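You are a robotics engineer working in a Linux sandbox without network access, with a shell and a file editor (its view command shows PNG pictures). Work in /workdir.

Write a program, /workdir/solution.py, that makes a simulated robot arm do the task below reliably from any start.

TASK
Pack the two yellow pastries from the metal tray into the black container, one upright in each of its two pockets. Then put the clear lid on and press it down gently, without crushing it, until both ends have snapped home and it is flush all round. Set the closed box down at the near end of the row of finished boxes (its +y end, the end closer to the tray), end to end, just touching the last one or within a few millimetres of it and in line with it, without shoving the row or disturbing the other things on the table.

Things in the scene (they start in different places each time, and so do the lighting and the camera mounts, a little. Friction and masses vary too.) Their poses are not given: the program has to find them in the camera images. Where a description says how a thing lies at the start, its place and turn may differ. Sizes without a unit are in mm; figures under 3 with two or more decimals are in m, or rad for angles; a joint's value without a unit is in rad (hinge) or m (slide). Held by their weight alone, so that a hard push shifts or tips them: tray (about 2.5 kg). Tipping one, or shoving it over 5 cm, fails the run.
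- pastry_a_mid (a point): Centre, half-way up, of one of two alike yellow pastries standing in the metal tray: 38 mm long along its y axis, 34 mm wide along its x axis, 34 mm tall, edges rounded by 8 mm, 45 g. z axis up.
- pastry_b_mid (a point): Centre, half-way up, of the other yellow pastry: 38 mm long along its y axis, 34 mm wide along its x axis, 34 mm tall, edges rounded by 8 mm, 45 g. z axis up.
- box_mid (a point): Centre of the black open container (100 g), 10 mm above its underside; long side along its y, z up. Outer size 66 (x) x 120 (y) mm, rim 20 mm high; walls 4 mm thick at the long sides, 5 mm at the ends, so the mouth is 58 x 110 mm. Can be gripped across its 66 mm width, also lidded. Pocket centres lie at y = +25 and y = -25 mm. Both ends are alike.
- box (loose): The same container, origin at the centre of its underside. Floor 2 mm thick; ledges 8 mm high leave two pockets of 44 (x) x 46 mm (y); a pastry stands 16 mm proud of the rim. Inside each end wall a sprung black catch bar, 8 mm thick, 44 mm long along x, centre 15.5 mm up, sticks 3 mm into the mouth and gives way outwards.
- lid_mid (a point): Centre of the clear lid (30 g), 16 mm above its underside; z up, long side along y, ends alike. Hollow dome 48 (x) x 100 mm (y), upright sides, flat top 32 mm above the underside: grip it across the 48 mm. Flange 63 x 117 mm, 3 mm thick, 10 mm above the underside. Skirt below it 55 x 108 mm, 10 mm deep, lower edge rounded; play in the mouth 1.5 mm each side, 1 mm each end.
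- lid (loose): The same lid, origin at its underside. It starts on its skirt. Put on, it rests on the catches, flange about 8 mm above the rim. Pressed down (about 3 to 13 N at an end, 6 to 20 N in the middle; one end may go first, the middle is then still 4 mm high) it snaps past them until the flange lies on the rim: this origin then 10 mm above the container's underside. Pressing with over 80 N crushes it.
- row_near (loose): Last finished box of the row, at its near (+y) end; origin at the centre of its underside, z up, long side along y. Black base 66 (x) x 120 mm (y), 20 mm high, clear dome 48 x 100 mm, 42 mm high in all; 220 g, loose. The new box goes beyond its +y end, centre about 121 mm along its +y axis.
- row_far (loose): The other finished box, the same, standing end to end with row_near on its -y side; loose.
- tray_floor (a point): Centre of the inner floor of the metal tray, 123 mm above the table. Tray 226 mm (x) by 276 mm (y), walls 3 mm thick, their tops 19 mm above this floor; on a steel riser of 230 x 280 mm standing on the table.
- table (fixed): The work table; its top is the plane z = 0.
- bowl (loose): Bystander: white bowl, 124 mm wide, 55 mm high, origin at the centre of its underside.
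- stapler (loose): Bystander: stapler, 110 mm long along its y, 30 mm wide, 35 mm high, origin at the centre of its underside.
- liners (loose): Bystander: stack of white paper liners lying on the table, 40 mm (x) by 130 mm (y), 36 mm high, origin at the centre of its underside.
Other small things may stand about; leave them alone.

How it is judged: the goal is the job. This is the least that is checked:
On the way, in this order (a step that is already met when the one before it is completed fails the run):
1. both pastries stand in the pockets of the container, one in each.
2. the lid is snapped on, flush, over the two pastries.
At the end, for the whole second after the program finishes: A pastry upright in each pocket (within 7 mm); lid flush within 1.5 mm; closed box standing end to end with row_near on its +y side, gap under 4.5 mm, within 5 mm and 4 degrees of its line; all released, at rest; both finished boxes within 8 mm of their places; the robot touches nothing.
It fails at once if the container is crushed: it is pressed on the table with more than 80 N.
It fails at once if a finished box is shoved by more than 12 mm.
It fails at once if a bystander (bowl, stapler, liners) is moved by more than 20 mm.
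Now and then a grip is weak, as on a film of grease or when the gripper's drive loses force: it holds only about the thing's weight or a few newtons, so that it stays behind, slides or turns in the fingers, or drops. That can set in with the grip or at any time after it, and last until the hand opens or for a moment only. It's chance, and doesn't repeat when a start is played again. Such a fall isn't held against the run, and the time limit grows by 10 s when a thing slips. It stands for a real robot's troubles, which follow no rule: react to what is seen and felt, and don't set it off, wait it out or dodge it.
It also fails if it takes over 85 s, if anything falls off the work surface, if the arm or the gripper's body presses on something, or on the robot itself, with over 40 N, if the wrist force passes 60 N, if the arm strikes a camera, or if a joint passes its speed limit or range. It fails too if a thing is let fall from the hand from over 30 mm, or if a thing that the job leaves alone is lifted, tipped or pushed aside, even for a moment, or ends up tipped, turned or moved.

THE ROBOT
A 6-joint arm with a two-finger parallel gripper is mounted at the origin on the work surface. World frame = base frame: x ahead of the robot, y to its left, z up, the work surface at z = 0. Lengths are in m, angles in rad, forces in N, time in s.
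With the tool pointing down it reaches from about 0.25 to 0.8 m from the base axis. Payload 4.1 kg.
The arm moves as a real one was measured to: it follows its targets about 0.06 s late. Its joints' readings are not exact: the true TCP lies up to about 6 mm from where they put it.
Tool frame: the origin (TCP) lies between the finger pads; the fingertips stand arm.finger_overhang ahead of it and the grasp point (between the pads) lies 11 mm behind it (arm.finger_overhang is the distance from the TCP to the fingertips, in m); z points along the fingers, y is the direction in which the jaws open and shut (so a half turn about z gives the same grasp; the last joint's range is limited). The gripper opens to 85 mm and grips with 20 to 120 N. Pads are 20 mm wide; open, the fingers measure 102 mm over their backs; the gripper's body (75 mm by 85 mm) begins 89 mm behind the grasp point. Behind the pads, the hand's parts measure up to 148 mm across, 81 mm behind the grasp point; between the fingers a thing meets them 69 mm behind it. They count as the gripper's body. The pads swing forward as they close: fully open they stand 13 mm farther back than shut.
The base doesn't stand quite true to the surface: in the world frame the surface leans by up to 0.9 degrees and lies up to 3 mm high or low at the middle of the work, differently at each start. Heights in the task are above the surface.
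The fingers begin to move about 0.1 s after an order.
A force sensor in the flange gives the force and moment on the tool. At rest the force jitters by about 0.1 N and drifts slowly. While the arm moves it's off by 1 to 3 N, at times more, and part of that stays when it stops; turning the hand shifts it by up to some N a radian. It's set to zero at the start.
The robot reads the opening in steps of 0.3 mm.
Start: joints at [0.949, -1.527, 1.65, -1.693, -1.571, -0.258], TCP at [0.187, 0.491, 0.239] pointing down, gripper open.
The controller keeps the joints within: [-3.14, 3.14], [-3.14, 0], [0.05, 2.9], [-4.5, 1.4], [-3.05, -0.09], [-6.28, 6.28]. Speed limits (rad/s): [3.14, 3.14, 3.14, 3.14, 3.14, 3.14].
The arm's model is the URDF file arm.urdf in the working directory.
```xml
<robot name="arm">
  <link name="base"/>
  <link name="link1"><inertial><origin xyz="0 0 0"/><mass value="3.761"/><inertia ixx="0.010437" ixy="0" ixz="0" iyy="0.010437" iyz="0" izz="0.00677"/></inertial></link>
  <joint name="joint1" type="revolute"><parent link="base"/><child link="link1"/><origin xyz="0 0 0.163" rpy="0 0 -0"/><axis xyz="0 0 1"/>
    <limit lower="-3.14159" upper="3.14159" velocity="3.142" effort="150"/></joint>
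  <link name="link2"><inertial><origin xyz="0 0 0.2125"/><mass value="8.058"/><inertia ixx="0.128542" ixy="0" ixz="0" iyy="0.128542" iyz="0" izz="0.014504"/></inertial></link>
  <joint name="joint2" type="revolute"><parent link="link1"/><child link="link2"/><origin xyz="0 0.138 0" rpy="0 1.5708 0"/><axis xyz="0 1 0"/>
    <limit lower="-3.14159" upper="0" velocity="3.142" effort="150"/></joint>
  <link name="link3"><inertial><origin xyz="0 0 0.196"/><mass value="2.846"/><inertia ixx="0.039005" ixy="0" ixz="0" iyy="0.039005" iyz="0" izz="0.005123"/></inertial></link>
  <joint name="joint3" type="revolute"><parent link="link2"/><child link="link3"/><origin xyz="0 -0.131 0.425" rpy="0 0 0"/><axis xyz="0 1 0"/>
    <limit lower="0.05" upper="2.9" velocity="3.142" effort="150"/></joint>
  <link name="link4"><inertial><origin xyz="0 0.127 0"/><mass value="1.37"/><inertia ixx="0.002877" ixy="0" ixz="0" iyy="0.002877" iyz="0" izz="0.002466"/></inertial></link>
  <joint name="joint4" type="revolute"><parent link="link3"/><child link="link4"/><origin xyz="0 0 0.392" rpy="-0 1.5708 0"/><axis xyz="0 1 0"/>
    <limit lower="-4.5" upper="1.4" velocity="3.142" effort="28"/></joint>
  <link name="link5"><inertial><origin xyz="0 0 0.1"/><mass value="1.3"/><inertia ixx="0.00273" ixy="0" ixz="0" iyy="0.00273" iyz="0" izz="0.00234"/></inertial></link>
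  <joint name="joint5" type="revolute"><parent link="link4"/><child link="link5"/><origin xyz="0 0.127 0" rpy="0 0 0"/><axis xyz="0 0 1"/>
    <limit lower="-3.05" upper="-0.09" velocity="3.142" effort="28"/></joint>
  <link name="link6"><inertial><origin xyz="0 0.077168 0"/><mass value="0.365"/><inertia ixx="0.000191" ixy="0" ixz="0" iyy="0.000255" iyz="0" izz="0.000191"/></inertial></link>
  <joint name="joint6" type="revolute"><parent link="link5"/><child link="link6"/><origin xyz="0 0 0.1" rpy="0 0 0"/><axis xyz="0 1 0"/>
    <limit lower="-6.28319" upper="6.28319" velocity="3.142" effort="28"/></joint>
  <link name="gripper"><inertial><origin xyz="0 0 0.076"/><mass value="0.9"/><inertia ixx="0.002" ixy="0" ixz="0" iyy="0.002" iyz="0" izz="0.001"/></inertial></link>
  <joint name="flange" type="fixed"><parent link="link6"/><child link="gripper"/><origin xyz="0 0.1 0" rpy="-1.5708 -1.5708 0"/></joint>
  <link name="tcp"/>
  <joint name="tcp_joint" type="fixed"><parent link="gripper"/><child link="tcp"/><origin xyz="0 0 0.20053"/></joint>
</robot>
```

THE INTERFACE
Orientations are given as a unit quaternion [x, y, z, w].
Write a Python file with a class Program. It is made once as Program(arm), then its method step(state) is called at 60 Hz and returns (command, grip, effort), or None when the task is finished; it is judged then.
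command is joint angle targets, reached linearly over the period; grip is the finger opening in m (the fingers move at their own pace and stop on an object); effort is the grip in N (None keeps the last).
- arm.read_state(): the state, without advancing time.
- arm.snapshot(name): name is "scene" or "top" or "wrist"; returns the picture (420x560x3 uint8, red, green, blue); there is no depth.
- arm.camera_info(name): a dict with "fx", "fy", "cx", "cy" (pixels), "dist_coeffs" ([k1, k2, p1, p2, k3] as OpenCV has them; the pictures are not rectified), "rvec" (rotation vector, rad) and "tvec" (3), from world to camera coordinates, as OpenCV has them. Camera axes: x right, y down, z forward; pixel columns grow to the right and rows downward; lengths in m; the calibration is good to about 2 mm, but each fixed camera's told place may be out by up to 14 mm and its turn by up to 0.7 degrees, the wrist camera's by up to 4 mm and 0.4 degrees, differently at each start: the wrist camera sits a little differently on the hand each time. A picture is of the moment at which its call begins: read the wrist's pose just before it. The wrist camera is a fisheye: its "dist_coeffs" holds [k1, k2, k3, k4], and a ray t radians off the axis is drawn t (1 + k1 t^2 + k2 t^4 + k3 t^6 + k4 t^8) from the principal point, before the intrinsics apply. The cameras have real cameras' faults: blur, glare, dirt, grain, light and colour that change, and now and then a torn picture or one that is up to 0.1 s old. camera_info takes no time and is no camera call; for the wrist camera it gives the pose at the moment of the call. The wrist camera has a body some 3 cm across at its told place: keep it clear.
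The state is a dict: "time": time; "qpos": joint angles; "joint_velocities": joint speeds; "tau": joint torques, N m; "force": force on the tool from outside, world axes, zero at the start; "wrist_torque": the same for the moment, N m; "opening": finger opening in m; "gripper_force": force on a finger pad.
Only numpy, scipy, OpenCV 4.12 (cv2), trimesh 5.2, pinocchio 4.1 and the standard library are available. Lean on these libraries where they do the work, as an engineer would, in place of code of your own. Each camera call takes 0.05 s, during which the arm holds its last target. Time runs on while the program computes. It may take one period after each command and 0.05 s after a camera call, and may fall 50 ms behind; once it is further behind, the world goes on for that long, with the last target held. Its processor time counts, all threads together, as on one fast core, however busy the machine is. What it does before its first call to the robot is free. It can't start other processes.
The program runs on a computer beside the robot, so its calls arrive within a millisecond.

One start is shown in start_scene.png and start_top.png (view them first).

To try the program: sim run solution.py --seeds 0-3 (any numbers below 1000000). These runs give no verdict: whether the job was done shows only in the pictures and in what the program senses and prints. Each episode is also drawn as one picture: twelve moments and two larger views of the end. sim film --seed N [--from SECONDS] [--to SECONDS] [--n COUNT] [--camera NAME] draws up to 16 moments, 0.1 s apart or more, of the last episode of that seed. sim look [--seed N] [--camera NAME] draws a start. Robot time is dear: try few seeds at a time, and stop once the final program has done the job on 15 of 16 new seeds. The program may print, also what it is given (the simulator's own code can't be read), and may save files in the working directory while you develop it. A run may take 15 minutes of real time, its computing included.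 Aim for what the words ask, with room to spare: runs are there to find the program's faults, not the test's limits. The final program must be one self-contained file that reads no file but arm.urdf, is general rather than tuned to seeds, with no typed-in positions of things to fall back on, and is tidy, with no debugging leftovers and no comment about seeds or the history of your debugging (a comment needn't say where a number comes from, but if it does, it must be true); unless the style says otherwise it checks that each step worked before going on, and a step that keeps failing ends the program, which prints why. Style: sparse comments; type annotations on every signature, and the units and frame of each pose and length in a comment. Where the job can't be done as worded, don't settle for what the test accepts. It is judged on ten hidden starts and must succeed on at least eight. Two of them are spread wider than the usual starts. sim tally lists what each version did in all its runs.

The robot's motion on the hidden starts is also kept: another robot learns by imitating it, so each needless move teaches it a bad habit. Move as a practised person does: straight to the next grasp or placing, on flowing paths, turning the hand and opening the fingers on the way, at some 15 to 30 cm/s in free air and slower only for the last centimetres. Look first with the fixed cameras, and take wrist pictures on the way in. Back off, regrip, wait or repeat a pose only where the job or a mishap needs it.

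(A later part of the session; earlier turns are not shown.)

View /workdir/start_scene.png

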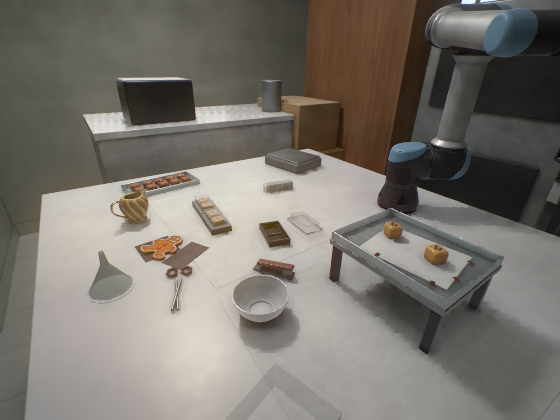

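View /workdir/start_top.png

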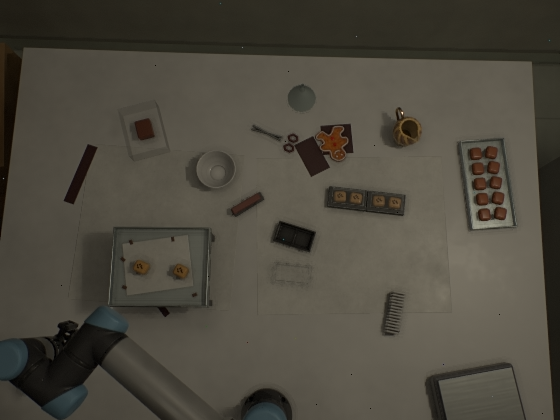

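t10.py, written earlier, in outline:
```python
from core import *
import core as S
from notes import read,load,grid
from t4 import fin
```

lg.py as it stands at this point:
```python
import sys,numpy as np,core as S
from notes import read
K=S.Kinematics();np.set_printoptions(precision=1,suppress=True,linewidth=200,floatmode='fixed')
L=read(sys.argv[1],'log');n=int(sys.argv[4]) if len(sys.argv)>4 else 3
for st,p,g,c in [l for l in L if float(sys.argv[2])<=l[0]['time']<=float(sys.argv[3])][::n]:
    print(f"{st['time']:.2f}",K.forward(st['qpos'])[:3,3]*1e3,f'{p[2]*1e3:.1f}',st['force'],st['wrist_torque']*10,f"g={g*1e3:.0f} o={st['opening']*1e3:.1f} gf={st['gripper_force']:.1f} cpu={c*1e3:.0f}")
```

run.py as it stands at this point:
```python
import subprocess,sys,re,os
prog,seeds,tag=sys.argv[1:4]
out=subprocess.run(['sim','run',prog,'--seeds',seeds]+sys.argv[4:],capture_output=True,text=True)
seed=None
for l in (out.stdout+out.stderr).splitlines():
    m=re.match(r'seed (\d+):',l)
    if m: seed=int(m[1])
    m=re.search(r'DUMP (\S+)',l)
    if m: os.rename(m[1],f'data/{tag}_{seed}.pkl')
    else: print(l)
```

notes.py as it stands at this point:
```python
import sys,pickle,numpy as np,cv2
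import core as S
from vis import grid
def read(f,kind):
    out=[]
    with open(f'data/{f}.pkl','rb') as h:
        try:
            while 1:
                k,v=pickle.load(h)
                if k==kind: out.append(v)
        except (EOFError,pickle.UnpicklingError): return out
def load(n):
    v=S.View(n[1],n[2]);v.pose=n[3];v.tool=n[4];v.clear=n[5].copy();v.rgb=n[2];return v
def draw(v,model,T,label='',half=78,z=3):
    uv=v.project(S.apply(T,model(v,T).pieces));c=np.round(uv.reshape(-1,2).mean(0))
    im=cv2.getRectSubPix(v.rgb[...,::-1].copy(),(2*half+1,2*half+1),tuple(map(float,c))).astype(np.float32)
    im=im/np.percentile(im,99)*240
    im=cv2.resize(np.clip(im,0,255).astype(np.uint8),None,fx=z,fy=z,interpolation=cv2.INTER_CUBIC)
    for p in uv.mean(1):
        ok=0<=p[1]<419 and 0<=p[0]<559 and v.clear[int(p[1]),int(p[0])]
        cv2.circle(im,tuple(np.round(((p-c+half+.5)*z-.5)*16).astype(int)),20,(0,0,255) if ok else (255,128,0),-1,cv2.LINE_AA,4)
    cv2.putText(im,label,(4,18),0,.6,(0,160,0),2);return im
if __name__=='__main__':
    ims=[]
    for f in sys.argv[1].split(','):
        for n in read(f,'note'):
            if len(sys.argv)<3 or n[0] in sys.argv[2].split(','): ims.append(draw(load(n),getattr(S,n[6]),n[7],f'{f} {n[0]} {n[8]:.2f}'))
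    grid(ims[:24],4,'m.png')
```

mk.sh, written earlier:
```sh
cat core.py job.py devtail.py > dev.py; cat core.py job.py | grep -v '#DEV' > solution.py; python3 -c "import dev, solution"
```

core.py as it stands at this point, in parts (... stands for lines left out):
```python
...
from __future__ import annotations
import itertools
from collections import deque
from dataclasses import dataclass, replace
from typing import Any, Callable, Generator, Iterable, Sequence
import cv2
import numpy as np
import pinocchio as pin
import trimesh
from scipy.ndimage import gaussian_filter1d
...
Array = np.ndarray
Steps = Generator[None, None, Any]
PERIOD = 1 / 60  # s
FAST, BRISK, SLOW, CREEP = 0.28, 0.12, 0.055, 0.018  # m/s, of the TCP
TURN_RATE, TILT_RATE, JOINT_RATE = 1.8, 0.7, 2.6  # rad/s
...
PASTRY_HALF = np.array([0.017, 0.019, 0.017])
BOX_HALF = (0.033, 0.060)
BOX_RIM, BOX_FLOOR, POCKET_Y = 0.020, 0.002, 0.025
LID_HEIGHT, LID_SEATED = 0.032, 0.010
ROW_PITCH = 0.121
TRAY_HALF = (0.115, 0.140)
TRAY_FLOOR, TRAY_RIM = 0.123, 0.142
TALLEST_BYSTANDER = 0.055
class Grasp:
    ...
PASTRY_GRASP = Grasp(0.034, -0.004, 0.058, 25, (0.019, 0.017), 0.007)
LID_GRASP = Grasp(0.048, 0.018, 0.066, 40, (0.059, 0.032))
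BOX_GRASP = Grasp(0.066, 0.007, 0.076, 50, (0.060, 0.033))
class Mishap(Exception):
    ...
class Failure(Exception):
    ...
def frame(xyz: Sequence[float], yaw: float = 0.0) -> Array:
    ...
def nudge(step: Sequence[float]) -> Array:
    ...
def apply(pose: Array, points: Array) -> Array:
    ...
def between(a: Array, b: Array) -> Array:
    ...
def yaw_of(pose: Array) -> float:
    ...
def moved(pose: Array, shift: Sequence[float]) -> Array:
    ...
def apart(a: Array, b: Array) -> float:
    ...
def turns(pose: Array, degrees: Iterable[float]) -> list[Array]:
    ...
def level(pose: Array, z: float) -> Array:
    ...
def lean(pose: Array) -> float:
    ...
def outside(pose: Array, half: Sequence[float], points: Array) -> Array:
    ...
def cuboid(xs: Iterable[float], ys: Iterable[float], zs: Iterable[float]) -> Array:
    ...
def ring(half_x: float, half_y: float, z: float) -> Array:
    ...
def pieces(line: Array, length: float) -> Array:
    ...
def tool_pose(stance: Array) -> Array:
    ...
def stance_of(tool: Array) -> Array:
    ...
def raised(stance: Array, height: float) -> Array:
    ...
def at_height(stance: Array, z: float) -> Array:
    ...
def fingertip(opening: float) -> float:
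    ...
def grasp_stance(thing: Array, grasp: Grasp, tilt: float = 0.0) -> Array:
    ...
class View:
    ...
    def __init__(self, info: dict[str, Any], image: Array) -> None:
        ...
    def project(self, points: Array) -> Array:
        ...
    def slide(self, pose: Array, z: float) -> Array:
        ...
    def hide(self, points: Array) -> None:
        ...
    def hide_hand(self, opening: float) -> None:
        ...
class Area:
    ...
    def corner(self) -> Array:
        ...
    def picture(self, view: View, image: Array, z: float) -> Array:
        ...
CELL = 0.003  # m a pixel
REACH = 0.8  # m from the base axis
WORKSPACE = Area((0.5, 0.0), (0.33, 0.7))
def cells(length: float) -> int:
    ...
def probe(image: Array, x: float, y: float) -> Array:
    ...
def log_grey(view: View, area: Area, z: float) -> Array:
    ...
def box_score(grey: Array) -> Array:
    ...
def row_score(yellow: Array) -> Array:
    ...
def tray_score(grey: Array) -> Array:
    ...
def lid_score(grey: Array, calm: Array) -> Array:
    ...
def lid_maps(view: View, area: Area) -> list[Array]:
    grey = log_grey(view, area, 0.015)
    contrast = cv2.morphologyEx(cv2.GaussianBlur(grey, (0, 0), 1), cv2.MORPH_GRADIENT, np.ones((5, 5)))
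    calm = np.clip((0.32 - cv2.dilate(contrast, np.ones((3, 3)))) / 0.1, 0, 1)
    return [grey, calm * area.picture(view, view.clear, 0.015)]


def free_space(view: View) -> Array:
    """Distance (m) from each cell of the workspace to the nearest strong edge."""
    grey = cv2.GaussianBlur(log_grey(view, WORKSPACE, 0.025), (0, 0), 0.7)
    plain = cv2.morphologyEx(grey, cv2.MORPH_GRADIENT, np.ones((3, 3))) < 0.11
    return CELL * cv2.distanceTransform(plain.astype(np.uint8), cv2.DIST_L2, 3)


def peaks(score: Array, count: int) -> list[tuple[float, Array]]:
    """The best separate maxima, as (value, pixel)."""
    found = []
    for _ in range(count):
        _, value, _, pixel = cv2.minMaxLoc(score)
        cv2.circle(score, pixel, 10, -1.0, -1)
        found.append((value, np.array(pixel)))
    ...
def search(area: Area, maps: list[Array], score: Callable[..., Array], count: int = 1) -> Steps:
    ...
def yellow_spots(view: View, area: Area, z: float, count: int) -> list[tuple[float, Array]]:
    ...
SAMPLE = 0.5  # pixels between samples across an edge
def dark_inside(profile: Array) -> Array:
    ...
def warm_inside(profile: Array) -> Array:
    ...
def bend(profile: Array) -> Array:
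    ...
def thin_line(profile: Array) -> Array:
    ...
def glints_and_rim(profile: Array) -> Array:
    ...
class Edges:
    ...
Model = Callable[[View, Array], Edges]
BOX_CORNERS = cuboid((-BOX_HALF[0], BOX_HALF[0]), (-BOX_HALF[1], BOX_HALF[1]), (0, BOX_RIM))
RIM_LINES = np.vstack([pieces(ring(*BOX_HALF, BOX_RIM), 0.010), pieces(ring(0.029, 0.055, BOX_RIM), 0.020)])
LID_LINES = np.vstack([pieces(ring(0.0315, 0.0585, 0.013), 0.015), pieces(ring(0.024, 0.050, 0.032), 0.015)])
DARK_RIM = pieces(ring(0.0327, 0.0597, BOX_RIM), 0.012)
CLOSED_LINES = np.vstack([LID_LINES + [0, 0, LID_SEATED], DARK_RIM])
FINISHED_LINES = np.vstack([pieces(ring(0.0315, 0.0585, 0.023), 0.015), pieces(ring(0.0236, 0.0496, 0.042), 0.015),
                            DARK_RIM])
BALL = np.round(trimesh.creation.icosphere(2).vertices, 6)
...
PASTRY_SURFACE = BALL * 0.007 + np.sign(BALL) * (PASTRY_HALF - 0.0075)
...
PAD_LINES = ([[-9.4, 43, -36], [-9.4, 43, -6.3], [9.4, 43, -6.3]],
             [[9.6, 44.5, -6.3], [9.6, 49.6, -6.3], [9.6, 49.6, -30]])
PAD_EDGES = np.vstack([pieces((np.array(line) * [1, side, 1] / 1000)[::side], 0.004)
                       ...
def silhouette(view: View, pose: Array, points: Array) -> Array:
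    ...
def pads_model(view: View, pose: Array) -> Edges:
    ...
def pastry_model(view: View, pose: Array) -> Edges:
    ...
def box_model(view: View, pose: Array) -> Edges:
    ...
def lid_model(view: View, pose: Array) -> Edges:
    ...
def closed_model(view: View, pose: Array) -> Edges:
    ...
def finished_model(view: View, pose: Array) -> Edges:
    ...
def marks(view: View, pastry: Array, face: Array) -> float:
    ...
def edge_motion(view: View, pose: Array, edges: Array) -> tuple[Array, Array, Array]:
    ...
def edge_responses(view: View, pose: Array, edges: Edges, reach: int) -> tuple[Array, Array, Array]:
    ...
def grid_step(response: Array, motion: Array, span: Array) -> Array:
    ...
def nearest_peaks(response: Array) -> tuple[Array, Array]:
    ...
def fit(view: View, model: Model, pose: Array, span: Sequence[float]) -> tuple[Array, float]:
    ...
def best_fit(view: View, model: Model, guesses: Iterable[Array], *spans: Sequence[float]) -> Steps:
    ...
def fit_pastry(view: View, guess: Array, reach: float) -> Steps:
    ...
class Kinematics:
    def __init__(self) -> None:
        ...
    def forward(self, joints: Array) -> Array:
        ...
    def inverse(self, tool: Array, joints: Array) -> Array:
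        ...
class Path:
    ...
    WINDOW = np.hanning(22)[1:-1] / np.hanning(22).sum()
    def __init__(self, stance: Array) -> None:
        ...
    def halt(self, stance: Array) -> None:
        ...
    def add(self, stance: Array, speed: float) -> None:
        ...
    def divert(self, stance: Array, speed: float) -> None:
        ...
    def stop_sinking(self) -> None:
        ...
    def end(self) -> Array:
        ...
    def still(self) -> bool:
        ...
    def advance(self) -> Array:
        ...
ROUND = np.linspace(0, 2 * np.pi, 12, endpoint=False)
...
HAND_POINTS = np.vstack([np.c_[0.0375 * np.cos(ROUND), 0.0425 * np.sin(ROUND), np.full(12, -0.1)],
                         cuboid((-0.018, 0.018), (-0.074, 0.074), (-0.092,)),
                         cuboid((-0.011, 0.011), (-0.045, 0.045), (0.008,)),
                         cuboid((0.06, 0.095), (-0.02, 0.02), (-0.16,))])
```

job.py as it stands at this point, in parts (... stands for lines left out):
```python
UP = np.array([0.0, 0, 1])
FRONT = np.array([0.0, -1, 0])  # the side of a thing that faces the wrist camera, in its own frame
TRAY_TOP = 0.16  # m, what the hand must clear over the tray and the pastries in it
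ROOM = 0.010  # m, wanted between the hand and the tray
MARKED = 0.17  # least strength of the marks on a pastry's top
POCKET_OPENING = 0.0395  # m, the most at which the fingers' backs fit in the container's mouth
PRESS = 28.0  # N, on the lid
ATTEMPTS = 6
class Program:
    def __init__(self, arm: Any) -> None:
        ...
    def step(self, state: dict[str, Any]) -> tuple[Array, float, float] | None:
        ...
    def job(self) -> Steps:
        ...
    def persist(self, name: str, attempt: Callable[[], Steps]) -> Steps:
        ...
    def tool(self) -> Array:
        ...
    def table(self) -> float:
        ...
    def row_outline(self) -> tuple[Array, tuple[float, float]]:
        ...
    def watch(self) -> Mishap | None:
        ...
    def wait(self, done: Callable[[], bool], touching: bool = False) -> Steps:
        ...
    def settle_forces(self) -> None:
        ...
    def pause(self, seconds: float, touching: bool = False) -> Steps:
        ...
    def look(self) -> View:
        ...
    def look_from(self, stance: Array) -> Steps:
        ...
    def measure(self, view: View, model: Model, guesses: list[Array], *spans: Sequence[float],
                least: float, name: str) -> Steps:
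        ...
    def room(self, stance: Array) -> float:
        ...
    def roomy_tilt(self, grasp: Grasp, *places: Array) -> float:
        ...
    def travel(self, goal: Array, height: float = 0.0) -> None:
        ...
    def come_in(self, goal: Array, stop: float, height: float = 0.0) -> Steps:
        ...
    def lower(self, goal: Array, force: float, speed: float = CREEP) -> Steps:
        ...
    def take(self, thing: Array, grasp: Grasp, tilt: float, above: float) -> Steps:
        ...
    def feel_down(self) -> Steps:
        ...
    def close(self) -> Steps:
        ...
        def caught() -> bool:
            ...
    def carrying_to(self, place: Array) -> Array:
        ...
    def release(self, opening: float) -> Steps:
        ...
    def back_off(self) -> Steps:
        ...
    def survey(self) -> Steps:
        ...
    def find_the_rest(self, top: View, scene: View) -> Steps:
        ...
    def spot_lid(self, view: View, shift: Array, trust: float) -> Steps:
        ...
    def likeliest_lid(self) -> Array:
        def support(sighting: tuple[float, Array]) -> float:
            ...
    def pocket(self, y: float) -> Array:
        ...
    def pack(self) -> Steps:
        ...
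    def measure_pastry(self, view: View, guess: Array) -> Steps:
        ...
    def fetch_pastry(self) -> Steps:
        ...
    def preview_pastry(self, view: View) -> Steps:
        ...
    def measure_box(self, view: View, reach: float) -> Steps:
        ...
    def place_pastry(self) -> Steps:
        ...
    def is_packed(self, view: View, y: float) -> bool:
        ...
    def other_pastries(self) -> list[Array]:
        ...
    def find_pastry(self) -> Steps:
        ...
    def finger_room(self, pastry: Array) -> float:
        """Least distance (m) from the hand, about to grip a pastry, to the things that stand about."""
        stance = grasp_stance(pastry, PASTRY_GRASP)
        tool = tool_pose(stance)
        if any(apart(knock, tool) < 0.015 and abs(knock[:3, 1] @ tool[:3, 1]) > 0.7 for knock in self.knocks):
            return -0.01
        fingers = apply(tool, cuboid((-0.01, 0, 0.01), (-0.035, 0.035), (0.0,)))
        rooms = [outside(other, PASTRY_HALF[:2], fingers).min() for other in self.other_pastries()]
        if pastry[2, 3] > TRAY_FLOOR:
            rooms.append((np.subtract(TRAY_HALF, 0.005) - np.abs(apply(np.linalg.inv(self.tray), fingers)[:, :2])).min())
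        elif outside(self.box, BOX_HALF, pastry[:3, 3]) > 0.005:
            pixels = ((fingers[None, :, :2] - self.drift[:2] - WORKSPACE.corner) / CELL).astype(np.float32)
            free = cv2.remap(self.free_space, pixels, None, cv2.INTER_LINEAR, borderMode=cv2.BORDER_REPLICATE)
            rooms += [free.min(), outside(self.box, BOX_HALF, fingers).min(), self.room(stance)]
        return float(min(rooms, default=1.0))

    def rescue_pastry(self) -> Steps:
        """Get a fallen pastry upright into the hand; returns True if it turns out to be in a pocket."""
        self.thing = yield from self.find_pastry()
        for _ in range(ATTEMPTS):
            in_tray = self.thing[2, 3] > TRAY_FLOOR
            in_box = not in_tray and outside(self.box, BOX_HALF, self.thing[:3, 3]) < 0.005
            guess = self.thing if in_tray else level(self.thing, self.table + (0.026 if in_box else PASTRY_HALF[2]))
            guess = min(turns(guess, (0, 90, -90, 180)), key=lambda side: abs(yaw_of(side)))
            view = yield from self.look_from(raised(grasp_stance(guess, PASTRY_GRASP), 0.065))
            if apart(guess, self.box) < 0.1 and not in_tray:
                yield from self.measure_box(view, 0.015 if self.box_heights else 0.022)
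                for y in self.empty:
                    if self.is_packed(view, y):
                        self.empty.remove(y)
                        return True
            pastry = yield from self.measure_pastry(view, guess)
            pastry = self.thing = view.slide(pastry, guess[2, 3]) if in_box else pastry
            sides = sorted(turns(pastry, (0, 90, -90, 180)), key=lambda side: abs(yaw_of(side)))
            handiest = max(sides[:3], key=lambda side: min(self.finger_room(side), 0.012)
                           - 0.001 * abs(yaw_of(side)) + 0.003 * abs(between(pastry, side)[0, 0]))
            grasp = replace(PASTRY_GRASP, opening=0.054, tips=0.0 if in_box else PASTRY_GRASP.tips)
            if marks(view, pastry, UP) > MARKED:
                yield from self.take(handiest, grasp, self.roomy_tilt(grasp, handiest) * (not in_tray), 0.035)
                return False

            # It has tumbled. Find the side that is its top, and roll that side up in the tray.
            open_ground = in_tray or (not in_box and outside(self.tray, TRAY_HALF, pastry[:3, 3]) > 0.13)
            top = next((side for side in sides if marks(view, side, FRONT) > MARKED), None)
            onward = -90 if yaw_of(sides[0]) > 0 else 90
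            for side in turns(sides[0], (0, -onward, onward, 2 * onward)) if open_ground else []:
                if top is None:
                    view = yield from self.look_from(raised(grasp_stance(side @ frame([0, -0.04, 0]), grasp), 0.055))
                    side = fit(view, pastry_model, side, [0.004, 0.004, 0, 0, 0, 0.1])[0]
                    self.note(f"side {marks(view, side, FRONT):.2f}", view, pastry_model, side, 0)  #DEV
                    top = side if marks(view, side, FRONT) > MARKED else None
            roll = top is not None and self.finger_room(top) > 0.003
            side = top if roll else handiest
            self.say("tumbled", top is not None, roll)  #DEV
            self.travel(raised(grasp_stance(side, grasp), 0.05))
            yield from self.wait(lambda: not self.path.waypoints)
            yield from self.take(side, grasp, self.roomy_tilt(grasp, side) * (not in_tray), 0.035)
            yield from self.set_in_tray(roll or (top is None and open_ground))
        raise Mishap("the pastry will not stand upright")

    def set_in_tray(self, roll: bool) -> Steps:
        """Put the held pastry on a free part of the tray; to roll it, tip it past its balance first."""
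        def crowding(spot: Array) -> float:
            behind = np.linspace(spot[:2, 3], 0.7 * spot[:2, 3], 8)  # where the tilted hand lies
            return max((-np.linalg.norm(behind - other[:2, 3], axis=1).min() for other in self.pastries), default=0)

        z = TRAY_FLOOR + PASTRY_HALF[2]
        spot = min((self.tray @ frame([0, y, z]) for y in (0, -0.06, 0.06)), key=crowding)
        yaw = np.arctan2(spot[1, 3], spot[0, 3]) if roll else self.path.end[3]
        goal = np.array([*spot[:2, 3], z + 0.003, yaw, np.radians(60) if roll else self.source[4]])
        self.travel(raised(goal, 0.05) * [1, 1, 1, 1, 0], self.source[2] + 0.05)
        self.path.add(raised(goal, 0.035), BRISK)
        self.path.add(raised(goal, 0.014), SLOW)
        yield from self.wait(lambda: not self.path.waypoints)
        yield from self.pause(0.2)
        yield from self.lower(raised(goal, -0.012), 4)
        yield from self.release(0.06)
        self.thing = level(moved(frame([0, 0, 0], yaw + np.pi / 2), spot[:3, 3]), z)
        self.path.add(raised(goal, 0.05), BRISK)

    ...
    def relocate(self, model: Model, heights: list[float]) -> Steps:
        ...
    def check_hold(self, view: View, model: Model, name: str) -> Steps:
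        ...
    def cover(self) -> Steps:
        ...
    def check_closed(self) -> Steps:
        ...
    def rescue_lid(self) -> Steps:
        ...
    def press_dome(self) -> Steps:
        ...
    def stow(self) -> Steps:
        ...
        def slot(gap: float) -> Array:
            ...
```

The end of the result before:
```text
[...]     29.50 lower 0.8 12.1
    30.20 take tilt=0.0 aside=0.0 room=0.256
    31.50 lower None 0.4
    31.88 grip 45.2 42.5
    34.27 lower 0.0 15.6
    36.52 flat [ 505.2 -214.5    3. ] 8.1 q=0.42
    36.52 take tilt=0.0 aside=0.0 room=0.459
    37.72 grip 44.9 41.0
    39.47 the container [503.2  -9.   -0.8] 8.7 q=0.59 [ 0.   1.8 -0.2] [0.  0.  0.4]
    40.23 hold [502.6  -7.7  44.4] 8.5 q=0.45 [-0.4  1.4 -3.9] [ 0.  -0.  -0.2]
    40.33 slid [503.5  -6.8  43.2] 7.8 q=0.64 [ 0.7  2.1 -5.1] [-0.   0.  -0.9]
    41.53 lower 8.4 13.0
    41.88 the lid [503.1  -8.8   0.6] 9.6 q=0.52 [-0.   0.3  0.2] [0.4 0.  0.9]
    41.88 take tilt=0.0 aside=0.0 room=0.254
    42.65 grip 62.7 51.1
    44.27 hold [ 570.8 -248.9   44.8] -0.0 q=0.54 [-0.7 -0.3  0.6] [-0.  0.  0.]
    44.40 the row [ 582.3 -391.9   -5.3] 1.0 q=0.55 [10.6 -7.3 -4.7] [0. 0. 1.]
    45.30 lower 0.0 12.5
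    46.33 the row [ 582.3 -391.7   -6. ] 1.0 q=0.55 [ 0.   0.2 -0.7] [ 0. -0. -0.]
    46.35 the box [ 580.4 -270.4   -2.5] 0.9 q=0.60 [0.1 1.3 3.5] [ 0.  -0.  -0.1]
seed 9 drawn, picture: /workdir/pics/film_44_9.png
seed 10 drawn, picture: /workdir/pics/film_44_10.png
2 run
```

```bash
cd /workdir && cat > t25.py <<'EOF'
from t10 import *
t=read('x_9','top')[0]; v=View(t[0],t[1]); d=free_space(v)
N=[n for n in read('x_9','note') if n[0]=='the pastry']
P=N[1][7];drift=N[0][7][:2,3]-np.array([0,0])
im=np.stack([WORKSPACE.picture(v,t[1][...,k].astype(np.float32),.025) for k in (2,1,0)],-1).astype(np.uint8).copy()
im[d<.002,1]//=2;im=cv2.resize(im,None,fx=5,fy=5,interpolation=0)
for k,s in enumerate(turns(P,(0,90))):
    F=apply(tool_pose(grasp_stance(s,PASTRY_GRASP)),cuboid((-.01,0,.01),(-.035,.035),(0,)))
    for p in (F[:,:2]-WORKSPACE.corner)/CELL: cv2.circle(im,tuple(((p+.5)*5).astype(int)),3,(255*k,200,0),-1)
c=((P[:2,3]-WORKSPACE.corner)/CELL*5).astype(int);a=im[c[1]-210:c[1]+210,c[0]-210:c[0]+210]
cv2.imwrite('m.png',np.hstack([a,N[1][2][...,::-1]]))
EOF
python3 t25.py; python3 - <<'EOF'
import sys;sys.path.insert(0,'/workdir')
EOF
python3 lg.py x_9 8.6 9.1 3
```

View /workdir/m.png

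```text
8.60 [573.9   1.1  35.8] 33.7 [-6.7  1.2  0.2] [ 0.1 -0.5  1.1] g=54 o=54.1 gf=0.0 cpu=0
8.65 [573.9   1.1  34.3] 32.3 [-7.1  1.0 -0.2] [ 0.0 -0.5  1.0] g=54 o=54.1 gf=0.0 cpu=0
8.70 [573.9   1.1  32.9] 30.9 [-6.8  1.0 -0.2] [ 0.0 -0.5  1.0] g=54 o=54.1 gf=0.0 cpu=0
8.75 [573.9   1.1  31.5] 29.4 [-6.6  0.3  0.2] [ 0.1 -0.6  0.9] g=54 o=54.1 gf=0.0 cpu=0
8.80 [573.9   1.1  30.0] 28.0 [-6.8  0.7  0.2] [ 0.0 -0.4  1.0] g=54 o=54.1 gf=0.0 cpu=0
8.85 [573.9   1.1  28.6] 27.0 [-7.0  0.9  5.7] [ 1.2 -1.1  1.0] g=54 o=54.1 gf=3.6 cpu=0
8.90 [574.3   1.1  28.0] 27.2 [-14.0   2.0  21.0] [ 6.0 17.5  1.8] g=54 o=54.1 gf=10.5 cpu=0
8.95 [574.5   1.1  28.2] 28.2 [-11.7   1.7  14.6] [ 4.0 10.6  1.5] g=54 o=54.1 gf=7.5 cpu=0
9.00 [574.3   1.1  28.6] 30.7 [-7.7  0.9  3.8] [1.2 2.7 1.1] g=54 o=54.1 gf=2.3 cpu=0
9.05 [573.9   1.1  29.8] 34.8 [-6.4 -0.2 -2.4] [ 0.0 -0.2  0.9] g=54 o=54.1 gf=0.0 cpu=0
9.10 [573.7   1.2  32.9] 40.1 [-7.1  0.5 -1.7] [ 0.1 -0.3  1.0] g=70 o=54.1 gf=0.0 cpu=0
```

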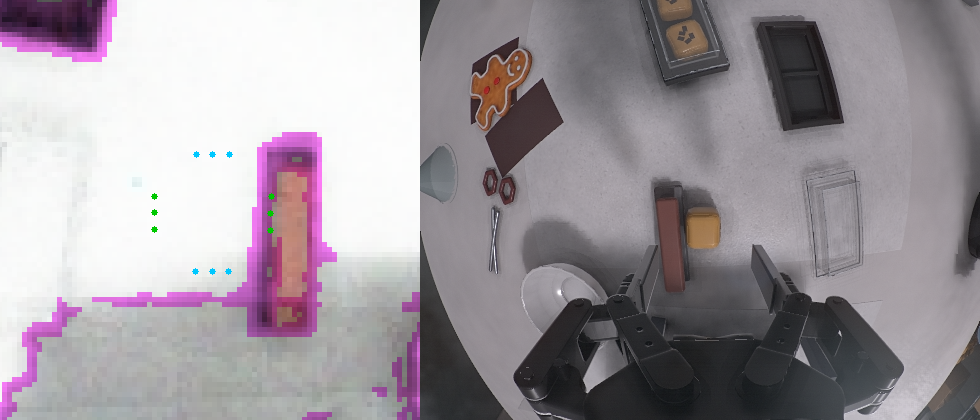

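```bash
cd /workdir && python3 - <<'EOF'
c=open('core.py').read()
a=c.index("def free_space");b=c.index("def peaks")
c=c[:a]+'''def free_space(view: View) -> Array:
    """Distance (m) from each cell of the workspace to the nearest thing that shows; negative inside it."""
    grey = cv2.GaussianBlur(log_grey(view, WORKSPACE, 0.025), (0, 0), 0.7)
    edges = (cv2.morphologyEx(grey, cv2.MORPH_GRADIENT, np.ones((3, 3))) > 0.11).astype(np.uint8)
    things = cv2.morphologyEx(edges, cv2.MORPH_CLOSE, np.ones((9, 9)))
    return CELL * (cv2.distanceTransform(1 - things, cv2.DIST_L2, 3) - cv2.distanceTransform(things, cv2.DIST_L2, 3))


'''+c[b:]
open('core.py','w').write(c)
j=open('job.py').read()
j=j.replace("            return -0.01\n","            return -0.05\n")
open('job.py','w').write(j)
EOF
sh mk.sh; echo "{'p2':-0.06}" > drop.txt && python3 run.py dev.py 13-14 x | grep -v -e 'lid?' -e pads -e spots -e rows -e boxes
```

```text
seed 13: ran (55.35 s)
  peaks (forces smoothed over 0.04 s; joint_speed as a share of its limit): {'wrist_N': 32.53, 'joint_speed': 0.57}
  printed:
    2.32 the pastry [456.9 255.1 138.1] -34.5 q=0.63 [-2.6 -1.9 -1.9] [  0.   -0.  -34.5]
    2.32 take tilt=0.0 aside=0.0 room=0.000
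    3.40 grip 32.5 26.0
    3.47 other [525.9 357.1 138.1] 0.0 q=0.00 [0. 0. 0.] [0. 0. 0.]
    5.92 held [ 468.7 -263.4   83.5] -5.0 q=0.23 [-0.   0.   0.4] [-0.  0. -0.]
    6.00 the container [ 477.5 -240.    -1.8] -7.0 q=0.60 [ 6.7 -1.  -1.8] [ 0. -0. -2.]
    7.22 lower 0.0 6.1
    7.97 the container [ 477.6 -239.6   -3.3] -7.0 q=0.53 [ 0.   0.4 -1.4] [ 0. -0. -0.]
    7.97 packed 0.47 [ 474.9 -265.8   15.7] -6.0 q=0.49 [ 0.5 -1.3  0. ] [0. 0. 1.]
    10.90 the pastry [526.4 354.  137.9] 11.9 q=0.64 [ 0.5 -3.1 -0.2] [ 0.   0.  11.9]
    10.90 take tilt=0.0 aside=0.0 room=0.000
    11.77 grip 32.5 25.9
    14.12 TEST DROP at [ 483.4 -180.3  107.2]
    While packing a pastry: it slipped in the fingers.
    15.55 fallen? [(0.19, array([ 480.5, -215. ,   17.4])), (0.0, array([ 717.5, -137. ,   17.4])), (0.0, array([ 648.5, -155. ,   17.4]))]
    16.30 the container [ 477.7 -240.    -2.8] -7.0 q=0.61 [ 0.2 -0.4 -0.3] [ 0.  -0.  -0.1]
    16.30 packed 0.00 [ 481.9 -216.1   16.2] 100.5 q=0.19 [ 1.2 -0.7  0. ] [  0.    0.  107.5]
    16.38 the pastry [ 481.  -219.1   28.2] -52.8 q=0.38 [ 0.5 -4.1  4.8] [  0.   -0.  -52.8]
    16.38 tumbled False False
    16.90 take tilt=0.0 aside=0.0 room=0.310
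    18.57 lower 0.4 4.3
    19.25 grip 26.4 22.4
    While packing a pastry: the fingers closed to 26 mm.
    20.57 fallen? [(0.18, array([ 480.9, -217.7,   17.2])), (0.0, array([315.9,  13.3,  17.2])), (0.0, array([ 279.9, -376.7,   17.2]))]
    21.67 the container [ 478.9 -240.9   -2.8] -7.9 q=0.60 [ 1.2 -0.8  0.1] [ 0.  -0.  -0.9]
    21.67 packed 0.00 [ 480.4 -222.6   16.2] -21.7 q=0.16 [-1.  -6.6  0. ] [  0.   -0.  -13.7]
    21.75 the pastry [ 482.9 -219.9   26.9] -46.6 q=0.39 [ 2.  -2.2  3.7] [  0.   -0.  -46.6]
    21.75 tumbled False False
    22.22 take tilt=0.0 aside=0.0 room=0.315
    24.05 lower None 0.4
    24.33 grip 33.6 25.8
    27.57 lower 0.0 22.3
    29.50 the pastry [495.7 299.2 138.1] -46.6 q=0.65 [ 2.6 -3.6 -1.9] [  0.   -0.  -89.9]
    30.10 side 0.26 [495.6 297.2 138.1] 44.5 q=0.00
    30.10 tumbled True True
    30.30 take tilt=0.0 aside=0.0 room=0.000
    31.25 grip 36.6 26.7
    35.02 lower 0.1 16.5
    38.48 the pastry [488.2 296.4 138.8] 33.6 q=0.66 [-4.6 -1.6 -1.2] [0.  0.  2.2]
    38.48 take tilt=0.0 aside=0.0 room=0.000
    39.62 grip 32.5 26.6
    42.12 held [ 482.2 -216.2   81.2] -8.0 q=0.38 [-0.   0.   0.6] [-0. -0.  0.]
    42.20 the container [ 480.3 -241.5   -3.3] -9.2 q=0.60 [ 1.5 -0.4 -0.5] [ 0.  -0.  -1.2]
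    43.28 lower 0.0 8.2
    44.02 the container [ 480.4 -241.4    0.8] -9.2 q=0.58 [0.1 0.1 3.6] [ 0.  -0.  -0.1]
    44.02 packed 0.48 [ 484.9 -216.5   19.8] -9.1 q=0.29 [0.4 0.3 0. ] [0.  0.  0.1]
    45.58 the lid [418.7  42.   -2.2] 14.8 q=0.54 [-3.7 -2.2  0.6] [ 0.  -0.  -0.2]
    45.58 take tilt=0.0 aside=0.0 room=0.082
    46.45 grip 45.5 39.9
    48.22 hold [ 480.2 -241.2   46.3] -9.1 q=0.76 [-0.2  0.2  0. ] [-0.  -0.   0.2]
    49.57 lower 8.0 11.6
    49.92 the lid [ 481.3 -242.1   -2.5] -9.3 q=0.51 [ 0.9 -0.5 -0.7] [-0.2  0.  -0.1]
    49.92 take tilt=0.0 aside=0.0 room=0.364
    50.58 grip 62.7 52.0
    51.97 hold [ 638.2 -145.2   41.6] 10.0 q=0.52 [-0.1  0.1 -0.6] [ 0.  0. -0.]
    52.10 the row [ 660.1 -279.2   -5.9] 10.9 q=0.57 [-1.9  0.5 -3.1] [0.  0.  0.9]
    52.98 lower 0.2 10.9
    54.03 the row [ 659.9 -279.1   -5.7] 10.9 q=0.59 [-0.2  0.2  0.2] [0. 0. 0.]
    54.05 the box [ 637.  -160.5   -3.8] 11.0 q=0.57 [-0.   0.8  1.9] [0.  0.  0.1]
seed 14: stopped at 12.52 s: the force at the wrist passed 60 N (12.52 s)
  peaks (forces smoothed over 0.04 s; joint_speed as a share of its limit): {'wrist_N': 73.09, 'joint_speed': 0.5}
  printed:
    2.32 the pastry [408.4 312.5 137.6] -25.1 q=0.58 [ 4.4 -7.5 -2.4] [  0.   -0.  -25.1]
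    2.32 take tilt=0.0 aside=0.0 room=0.000
    3.32 grip 32.3 26.2
    3.47 other [419.1 207.1 132.9] 11.7 q=0.67 [-1.3 -0.3 -4.7] [ 0.   0.  11.7]
    5.18 held [413.2  20.2  82.8] -10.0 q=0.34 [ 0.   0.  -0.7] [0. 0. 0.]
    5.27 the container [417.8  45.4  -5.1] -14.5 q=0.56 [ 0.1  0.6 -5.1] [ 0.  -0.  -4.5]
    6.13 lower 0.0 13.1
    6.83 the container [417.6  45.6  -5.9] -14.1 q=0.46 [-0.3  0.2 -0.9] [0.  0.  0.3]
    6.83 packed 0.52 [414.   22.5  13.1] -14.5 q=0.42 [2.2 1.7 0. ] [ 0.  -0.  -0.4]
    8.38 the pastry [419.5 206.8 133.5] 12.1 q=0.63 [ 0.4 -1.1 -4.2] [0.  0.  0.4]
    8.38 take tilt=0.0 aside=0.0 room=0.000
    9.27 grip 32.5 26.3
    10.05 TEST DROP at [422.8 102.4 191.8]
    While packing a pastry: it slipped in the fingers.
    11.62 fallen? [(0.1, array([451. , 156.7,  14.5])), (0.0, array([427. ,  -8.3,  14.5])), (0.0, array([439. ,  57.7,  14.5]))]
    While packing a pastry: the hand knocked against something.
seed 13 drawn, picture: /workdir/pics/film_46_13.png
seed 14 drawn, picture: /workdir/pics/film_46_14.png
2 run
```

View /workdir/pics/film_46_14.png

```bash
cd /workdir && python3 lg.py x_14 11.5 12.6 5
```

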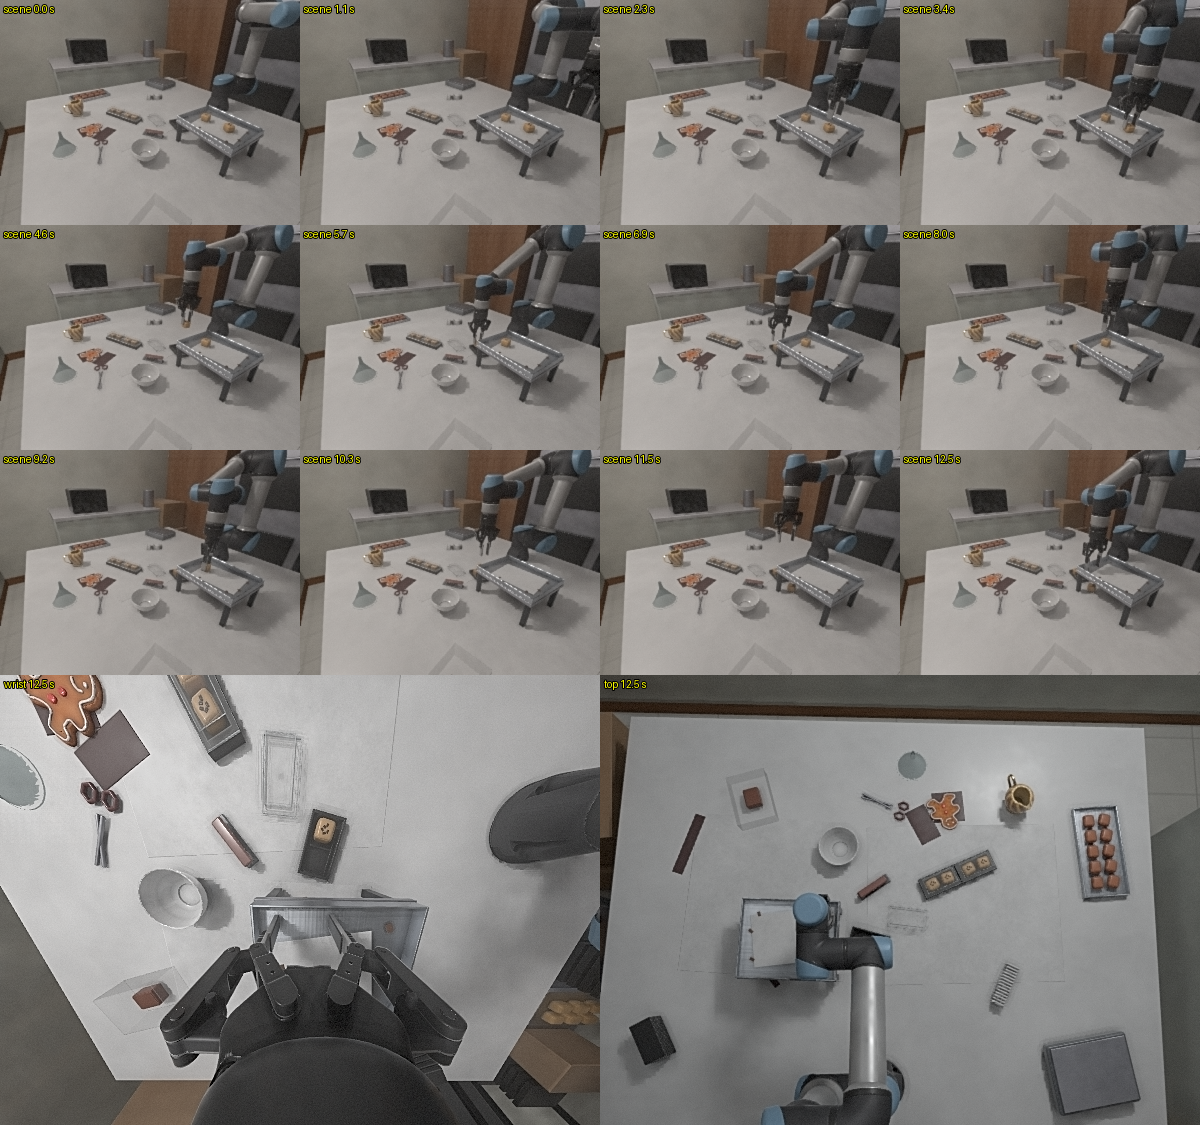

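```text
11.50 [424.3  69.6 220.1] 220.0 [0.3 1.2 0.5] [0.0 0.1 0.2] g=70 o=69.9 gf=0.0 cpu=0
11.58 [424.1  69.6 220.2] 220.0 [ 0.6  1.3 -0.3] [0.1 0.1 0.3] g=70 o=69.9 gf=0.0 cpu=0
11.72 [424.0  69.7 220.0] 219.7 [0.4 1.1 0.1] [-0.0  0.1  0.2] g=70 o=69.9 gf=0.0 cpu=0
11.80 [424.3  70.4 219.3] 215.5 [0.3 0.3 0.6] [-0.9  0.5  0.2] g=70 o=69.9 gf=0.0 cpu=0
11.88 [426.0  75.1 214.2] 205.1 [0.3 0.7 0.4] [-1.8  0.6  0.1] g=70 o=69.9 gf=0.0 cpu=0
11.97 [429.6  86.9 203.6] 195.4 [ 0.7 -0.1  0.0] [-1.4  0.4  0.2] g=70 o=69.9 gf=0.0 cpu=0
12.05 [434.8 104.8 194.7] 192.1 [ 0.0  0.7 -1.2] [-0.7  0.5  0.2] g=70 o=69.9 gf=0.0 cpu=0
12.13 [441.3 125.8 191.8] 189.4 [-0.3  1.3 -0.8] [ 0.5 -0.1  0.2] g=70 o=69.9 gf=0.0 cpu=0
12.22 [447.5 144.5 188.1] 178.0 [1.5 3.3 1.4] [ 2.2 -0.6  0.3] g=70 o=69.9 gf=0.0 cpu=0
12.30 [450.7 154.5 175.3] 157.6 [1.6 2.9 2.3] [ 2.1 -0.8  0.3] g=70 o=69.9 gf=0.0 cpu=0
12.38 [451.3 156.8 154.1] 134.3 [ 0.2  2.1 -0.2] [ 0.4 -0.2  0.1] g=70 o=69.9 gf=0.0 cpu=0
12.47 [451.1 156.8 130.7] 111.1 [0.8 1.1 0.1] [-0.0  0.0  0.2] g=70 o=69.9 gf=0.0 cpu=0
```

```bash
cd /workdir && cat > ed6.py <<'EOF'
j=open('job.py').read()
def R(s,a,b):
    assert s.count(a)==1,(s.count(a),a)
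    return s.replace(a,b)
j=R(j,'''            guess = min(turns(guess, (0, 90, -90, 180))''','''            if not in_tray and not in_box and outside(self.tray, TRAY_HALF, guess[:3, 3]) < 0.07:
                yield from self.reach_under(guess)
                yield from self.set_in_tray(False)
                continue
            guess = min(turns(guess, (0, 90, -90, 180))''')
j=R(j,'''    def set_in_tray(''','''    def reach_under(self, guess: Array) -> Steps:
        """Grip a pastry that lies at or under the tray's edge, going in and out at a slant."""
        edges = zip(turns(self.tray, (90, 0, -90, 180)), TRAY_HALF * 2)
        edge, _ = max(edges, key=lambda item: between(item[0], guess)[:3, 3] @ FRONT - item[1])
        self.grasp, self.grip = PASTRY_GRASP, 0.062

        def withdrawn(pastry: Array, distance: float) -> Array:
            goal = grasp_stance(frame(pastry[:3, 3], yaw_of(edge)), PASTRY_GRASP, -0.7)
            return stance_of(tool_pose(goal) @ frame([0, 0, -distance]))

        clear = withdrawn(guess, 0.07) + [*(0.045 * edge[:3, :3] @ FRONT), 0, 0]
        self.travel(at_height(clear, TRAY_TOP + 0.04))
        self.path.add(clear, BRISK)
        self.path.add(withdrawn(guess, 0.06), SLOW)
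        try:
            yield from self.wait(lambda: self.path.still)
            yield from self.pause(0.15)
            view = self.look()
            pastry = self.thing = view.slide((yield from self.measure_pastry(view, guess)), guess[2, 3])
            self.source = withdrawn(pastry, -0.003)
            self.path.add(withdrawn(pastry, 0.045), SLOW)
            yield from self.feel_down()
            yield from self.close()
            self.held, self.astray = between(tool_pose(self.source), pastry), False
        finally:
            self.path.divert(withdrawn(guess, 0.06), BRISK)
            self.path.add(clear, BRISK)
            self.path.add(at_height(clear, TRAY_TOP + 0.04), FAST)

    def set_in_tray(''')
j=R(j,'''        self.travel(raised(goal, 0.05) * [1, 1, 1, 1, 0], self.source[2] + 0.05)''','''        self.travel(raised(goal, 0.05) * [1, 1, 1, 1, not roll], self.source[2] + 0.05)''')
open('job.py','w').write(j)
EOF
python3 ed6.py; sh mk.sh; python3 run.py dev.py 14 x | grep -v -e 'lid?' -e pads -e spots -e rows -e boxes
```

```text
seed 14: stopped at 20.76 s: the force at the wrist passed 60 N (20.76 s)
  peaks (forces smoothed over 0.04 s; joint_speed as a share of its limit): {'wrist_N': 86.42, 'joint_speed': 0.5}
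  printed:
    2.32 the pastry [408.4 312.5 137.6] -25.1 q=0.58 [ 4.4 -7.5 -2.4] [  0.   -0.  -25.1]
    2.32 take tilt=0.0 aside=0.0 room=0.000
    3.32 grip 32.3 26.2
    3.47 other [419.1 207.1 132.9] 11.7 q=0.67 [-1.3 -0.3 -4.7] [ 0.   0.  11.7]
    5.18 held [413.2  20.2  82.8] -10.0 q=0.34 [ 0.   0.  -0.7] [0. 0. 0.]
    5.27 the container [417.8  45.4  -5.1] -14.5 q=0.56 [ 0.1  0.6 -5.1] [ 0.  -0.  -4.5]
    6.13 lower 0.0 13.1
    6.83 the container [417.6  45.6  -5.9] -14.1 q=0.46 [-0.3  0.2 -0.9] [0.  0.  0.3]
    6.83 packed 0.52 [414.   22.5  13.1] -14.5 q=0.42 [2.2 1.7 0. ] [ 0.  -0.  -0.4]
    8.38 the pastry [419.5 206.8 133.5] 12.1 q=0.63 [ 0.4 -1.1 -4.2] [0.  0.  0.4]
    8.38 take tilt=0.0 aside=0.0 room=0.000
    9.27 grip 32.5 26.3
    10.05 TEST DROP at [422.8 102.4 191.8]
    While packing a pastry: it slipped in the fingers.
    11.62 fallen? [(0.1, array([451. , 156.7,  14.5])), (0.0, array([427. ,  -8.3,  14.5])), (0.0, array([439. ,  57.7,  14.5]))]
    15.40 the pastry [450.1 174.3  11.4] 27.2 q=0.42 [-0.9 17.6 -0.1] [ 0.   0.  27.2]
    18.10 lower None 0.4
    18.37 grip 44.1 24.3
    While packing a pastry: the fingers closed to 44 mm.
    While packing a pastry: the hand knocked against something.
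seed 14 drawn, picture: /workdir/pics/film_47_14.png
1 run
```

```bash
cd /workdir && python3 lg.py x_14 17.9 20.8 6; sim film --seed 14 --from 12 --to 20.7 --n 12 --camera scene; python3 notes.py x_14 "the pastry"
```

View /workdir/pics/film_47_14.png

```text
17.90 [450.1 167.9  14.7] 13.2 [-0.5  1.9  0.5] [-11.0  -0.1   0.2] g=62 o=61.9 gf=0.0 cpu=0
18.00 [450.1 169.7  12.6] 11.5 [0.5 1.5 0.9] [-11.0  -0.1   0.3] g=62 o=61.9 gf=0.0 cpu=0
18.10 [450.1 170.9  11.2] 10.9 [1.2 1.2 0.1] [-10.9  -0.0   0.1] g=0 o=61.9 gf=0.0 cpu=0
18.20 [450.1 171.2  10.8] 10.9 [0.6 1.3 0.5] [-10.9  -0.1   0.2] g=0 o=61.9 gf=0.0 cpu=0
18.30 [450.3 170.9  10.8] 10.9 [ 0.9 -4.2  0.5] [-19.3  -0.4  -2.5] g=0 o=48.7 gf=0.2 cpu=1
18.40 [450.6 171.0  11.2] 10.9 [ 0.5 -2.2  6.2] [-6.2  0.3 -1.3] g=0 o=44.1 gf=24.3 cpu=0
18.50 [450.4 170.7  11.3] 12.5 [ 0.9  2.2 -0.0] [-11.1  -0.2   0.1] g=0 o=43.8 gf=25.4 cpu=0
18.60 [449.9 167.6  13.8] 18.0 [ 0.4  2.5 -1.3] [-11.5   0.1   0.3] g=0 o=43.8 gf=25.4 cpu=0
18.70 [450.1 160.0  20.1] 25.6 [0.4 1.8 0.0] [-11.7   0.0   0.3] g=0 o=43.8 gf=25.4 cpu=0
18.80 [450.4 150.8  27.8] 33.2 [ 0.4  2.3 -0.5] [-11.7   0.1   0.4] g=0 o=43.8 gf=25.4 cpu=0
18.90 [450.5 141.5  35.5] 40.9 [ 0.3  1.5 -1.0] [-11.7   0.1   0.3] g=0 o=43.8 gf=25.4 cpu=0
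19.00 [450.7 132.3  43.2] 48.6 [-0.1  1.6 -0.6] [-11.7   0.1   0.3] g=0 o=43.8 gf=25.4 cpu=0
19.10 [450.8 123.0  50.8] 55.5 [ 0.6  2.1 -0.8] [-11.6   0.2   0.4] g=0 o=43.8 gf=25.4 cpu=0
19.20 [451.0 113.2  57.1] 59.8 [-0.3  1.5  0.1] [-11.1  -0.1   0.3] g=0 o=43.8 gf=25.4 cpu=0
19.30 [451.0 102.0  60.6] 61.9 [ 0.3  1.5 -0.1] [-11.4  -0.1   0.3] g=0 o=43.8 gf=25.4 cpu=0
19.40 [451.0  90.2  62.4] 63.6 [ 0.4  1.8 -0.1] [-11.7  -0.0   0.4] g=0 o=43.8 gf=25.4 cpu=0
19.50 [451.0  78.4  64.2] 66.5 [ 0.6  2.3 -0.2] [-12.0  -0.0   0.4] g=0 o=43.8 gf=25.4 cpu=0
19.60 [450.8  68.0  69.0] 78.8 [-0.2  2.3 -2.7] [-13.9   0.2   0.5] g=0 o=43.8 gf=25.4 cpu=0
19.70 [450.7  62.7  85.1] 103.3 [ 0.7  1.3 -2.8] [-13.7   0.1   0.3] g=0 o=43.8 gf=25.4 cpu=0
19.80 [450.9  61.8 111.4] 131.3 [-0.3  2.8 -0.8] [-11.8   0.1   0.4] g=0 o=43.8 gf=25.4 cpu=0
19.90 [451.0  61.8 139.6] 159.3 [1.4 2.9 1.5] [-11.6  -0.1   0.4] g=0 o=43.8 gf=25.4 cpu=0
20.00 [451.1  62.1 167.4] 184.2 [ 0.8  1.3 -0.1] [-11.5   0.2   0.3] g=0 o=43.8 gf=25.4 cpu=0
20.10 [451.4  67.2 188.8] 194.4 [-0.3 -0.6  2.4] [-11.5  -0.0   0.1] g=0 o=43.8 gf=25.4 cpu=0
20.20 [451.3  85.4 194.5] 192.9 [1.1 0.1 1.2] [-11.9  -0.2  -0.0] g=0 o=43.8 gf=25.4 cpu=0
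20.30 [450.7 112.4 192.5] 192.0 [ 0.8  2.7 -1.0] [-12.0  -0.1   0.2] g=0 o=43.8 gf=25.4 cpu=0
20.40 [450.4 140.2 191.7] 189.0 [0.4 2.8 0.6] [-10.4  -0.2   0.2] g=0 o=43.8 gf=25.4 cpu=0
20.50 [450.3 162.1 185.7] 173.4 [0.7 3.8 2.1] [-7.8 -0.2  0.2] g=0 o=43.8 gf=25.4 cpu=0
20.60 [450.3 170.7 166.3] 147.0 [1.1 2.4 1.9] [-9.5 -0.1  0.2] g=0 o=43.8 gf=25.4 cpu=1
20.70 [450.2 171.4 138.8] 119.2 [0.5 1.6 0.4] [-11.7  -0.2   0.4] g=0 o=43.8 gf=25.4 cpu=0
picture: /workdir/pics/part_2_14.png
```

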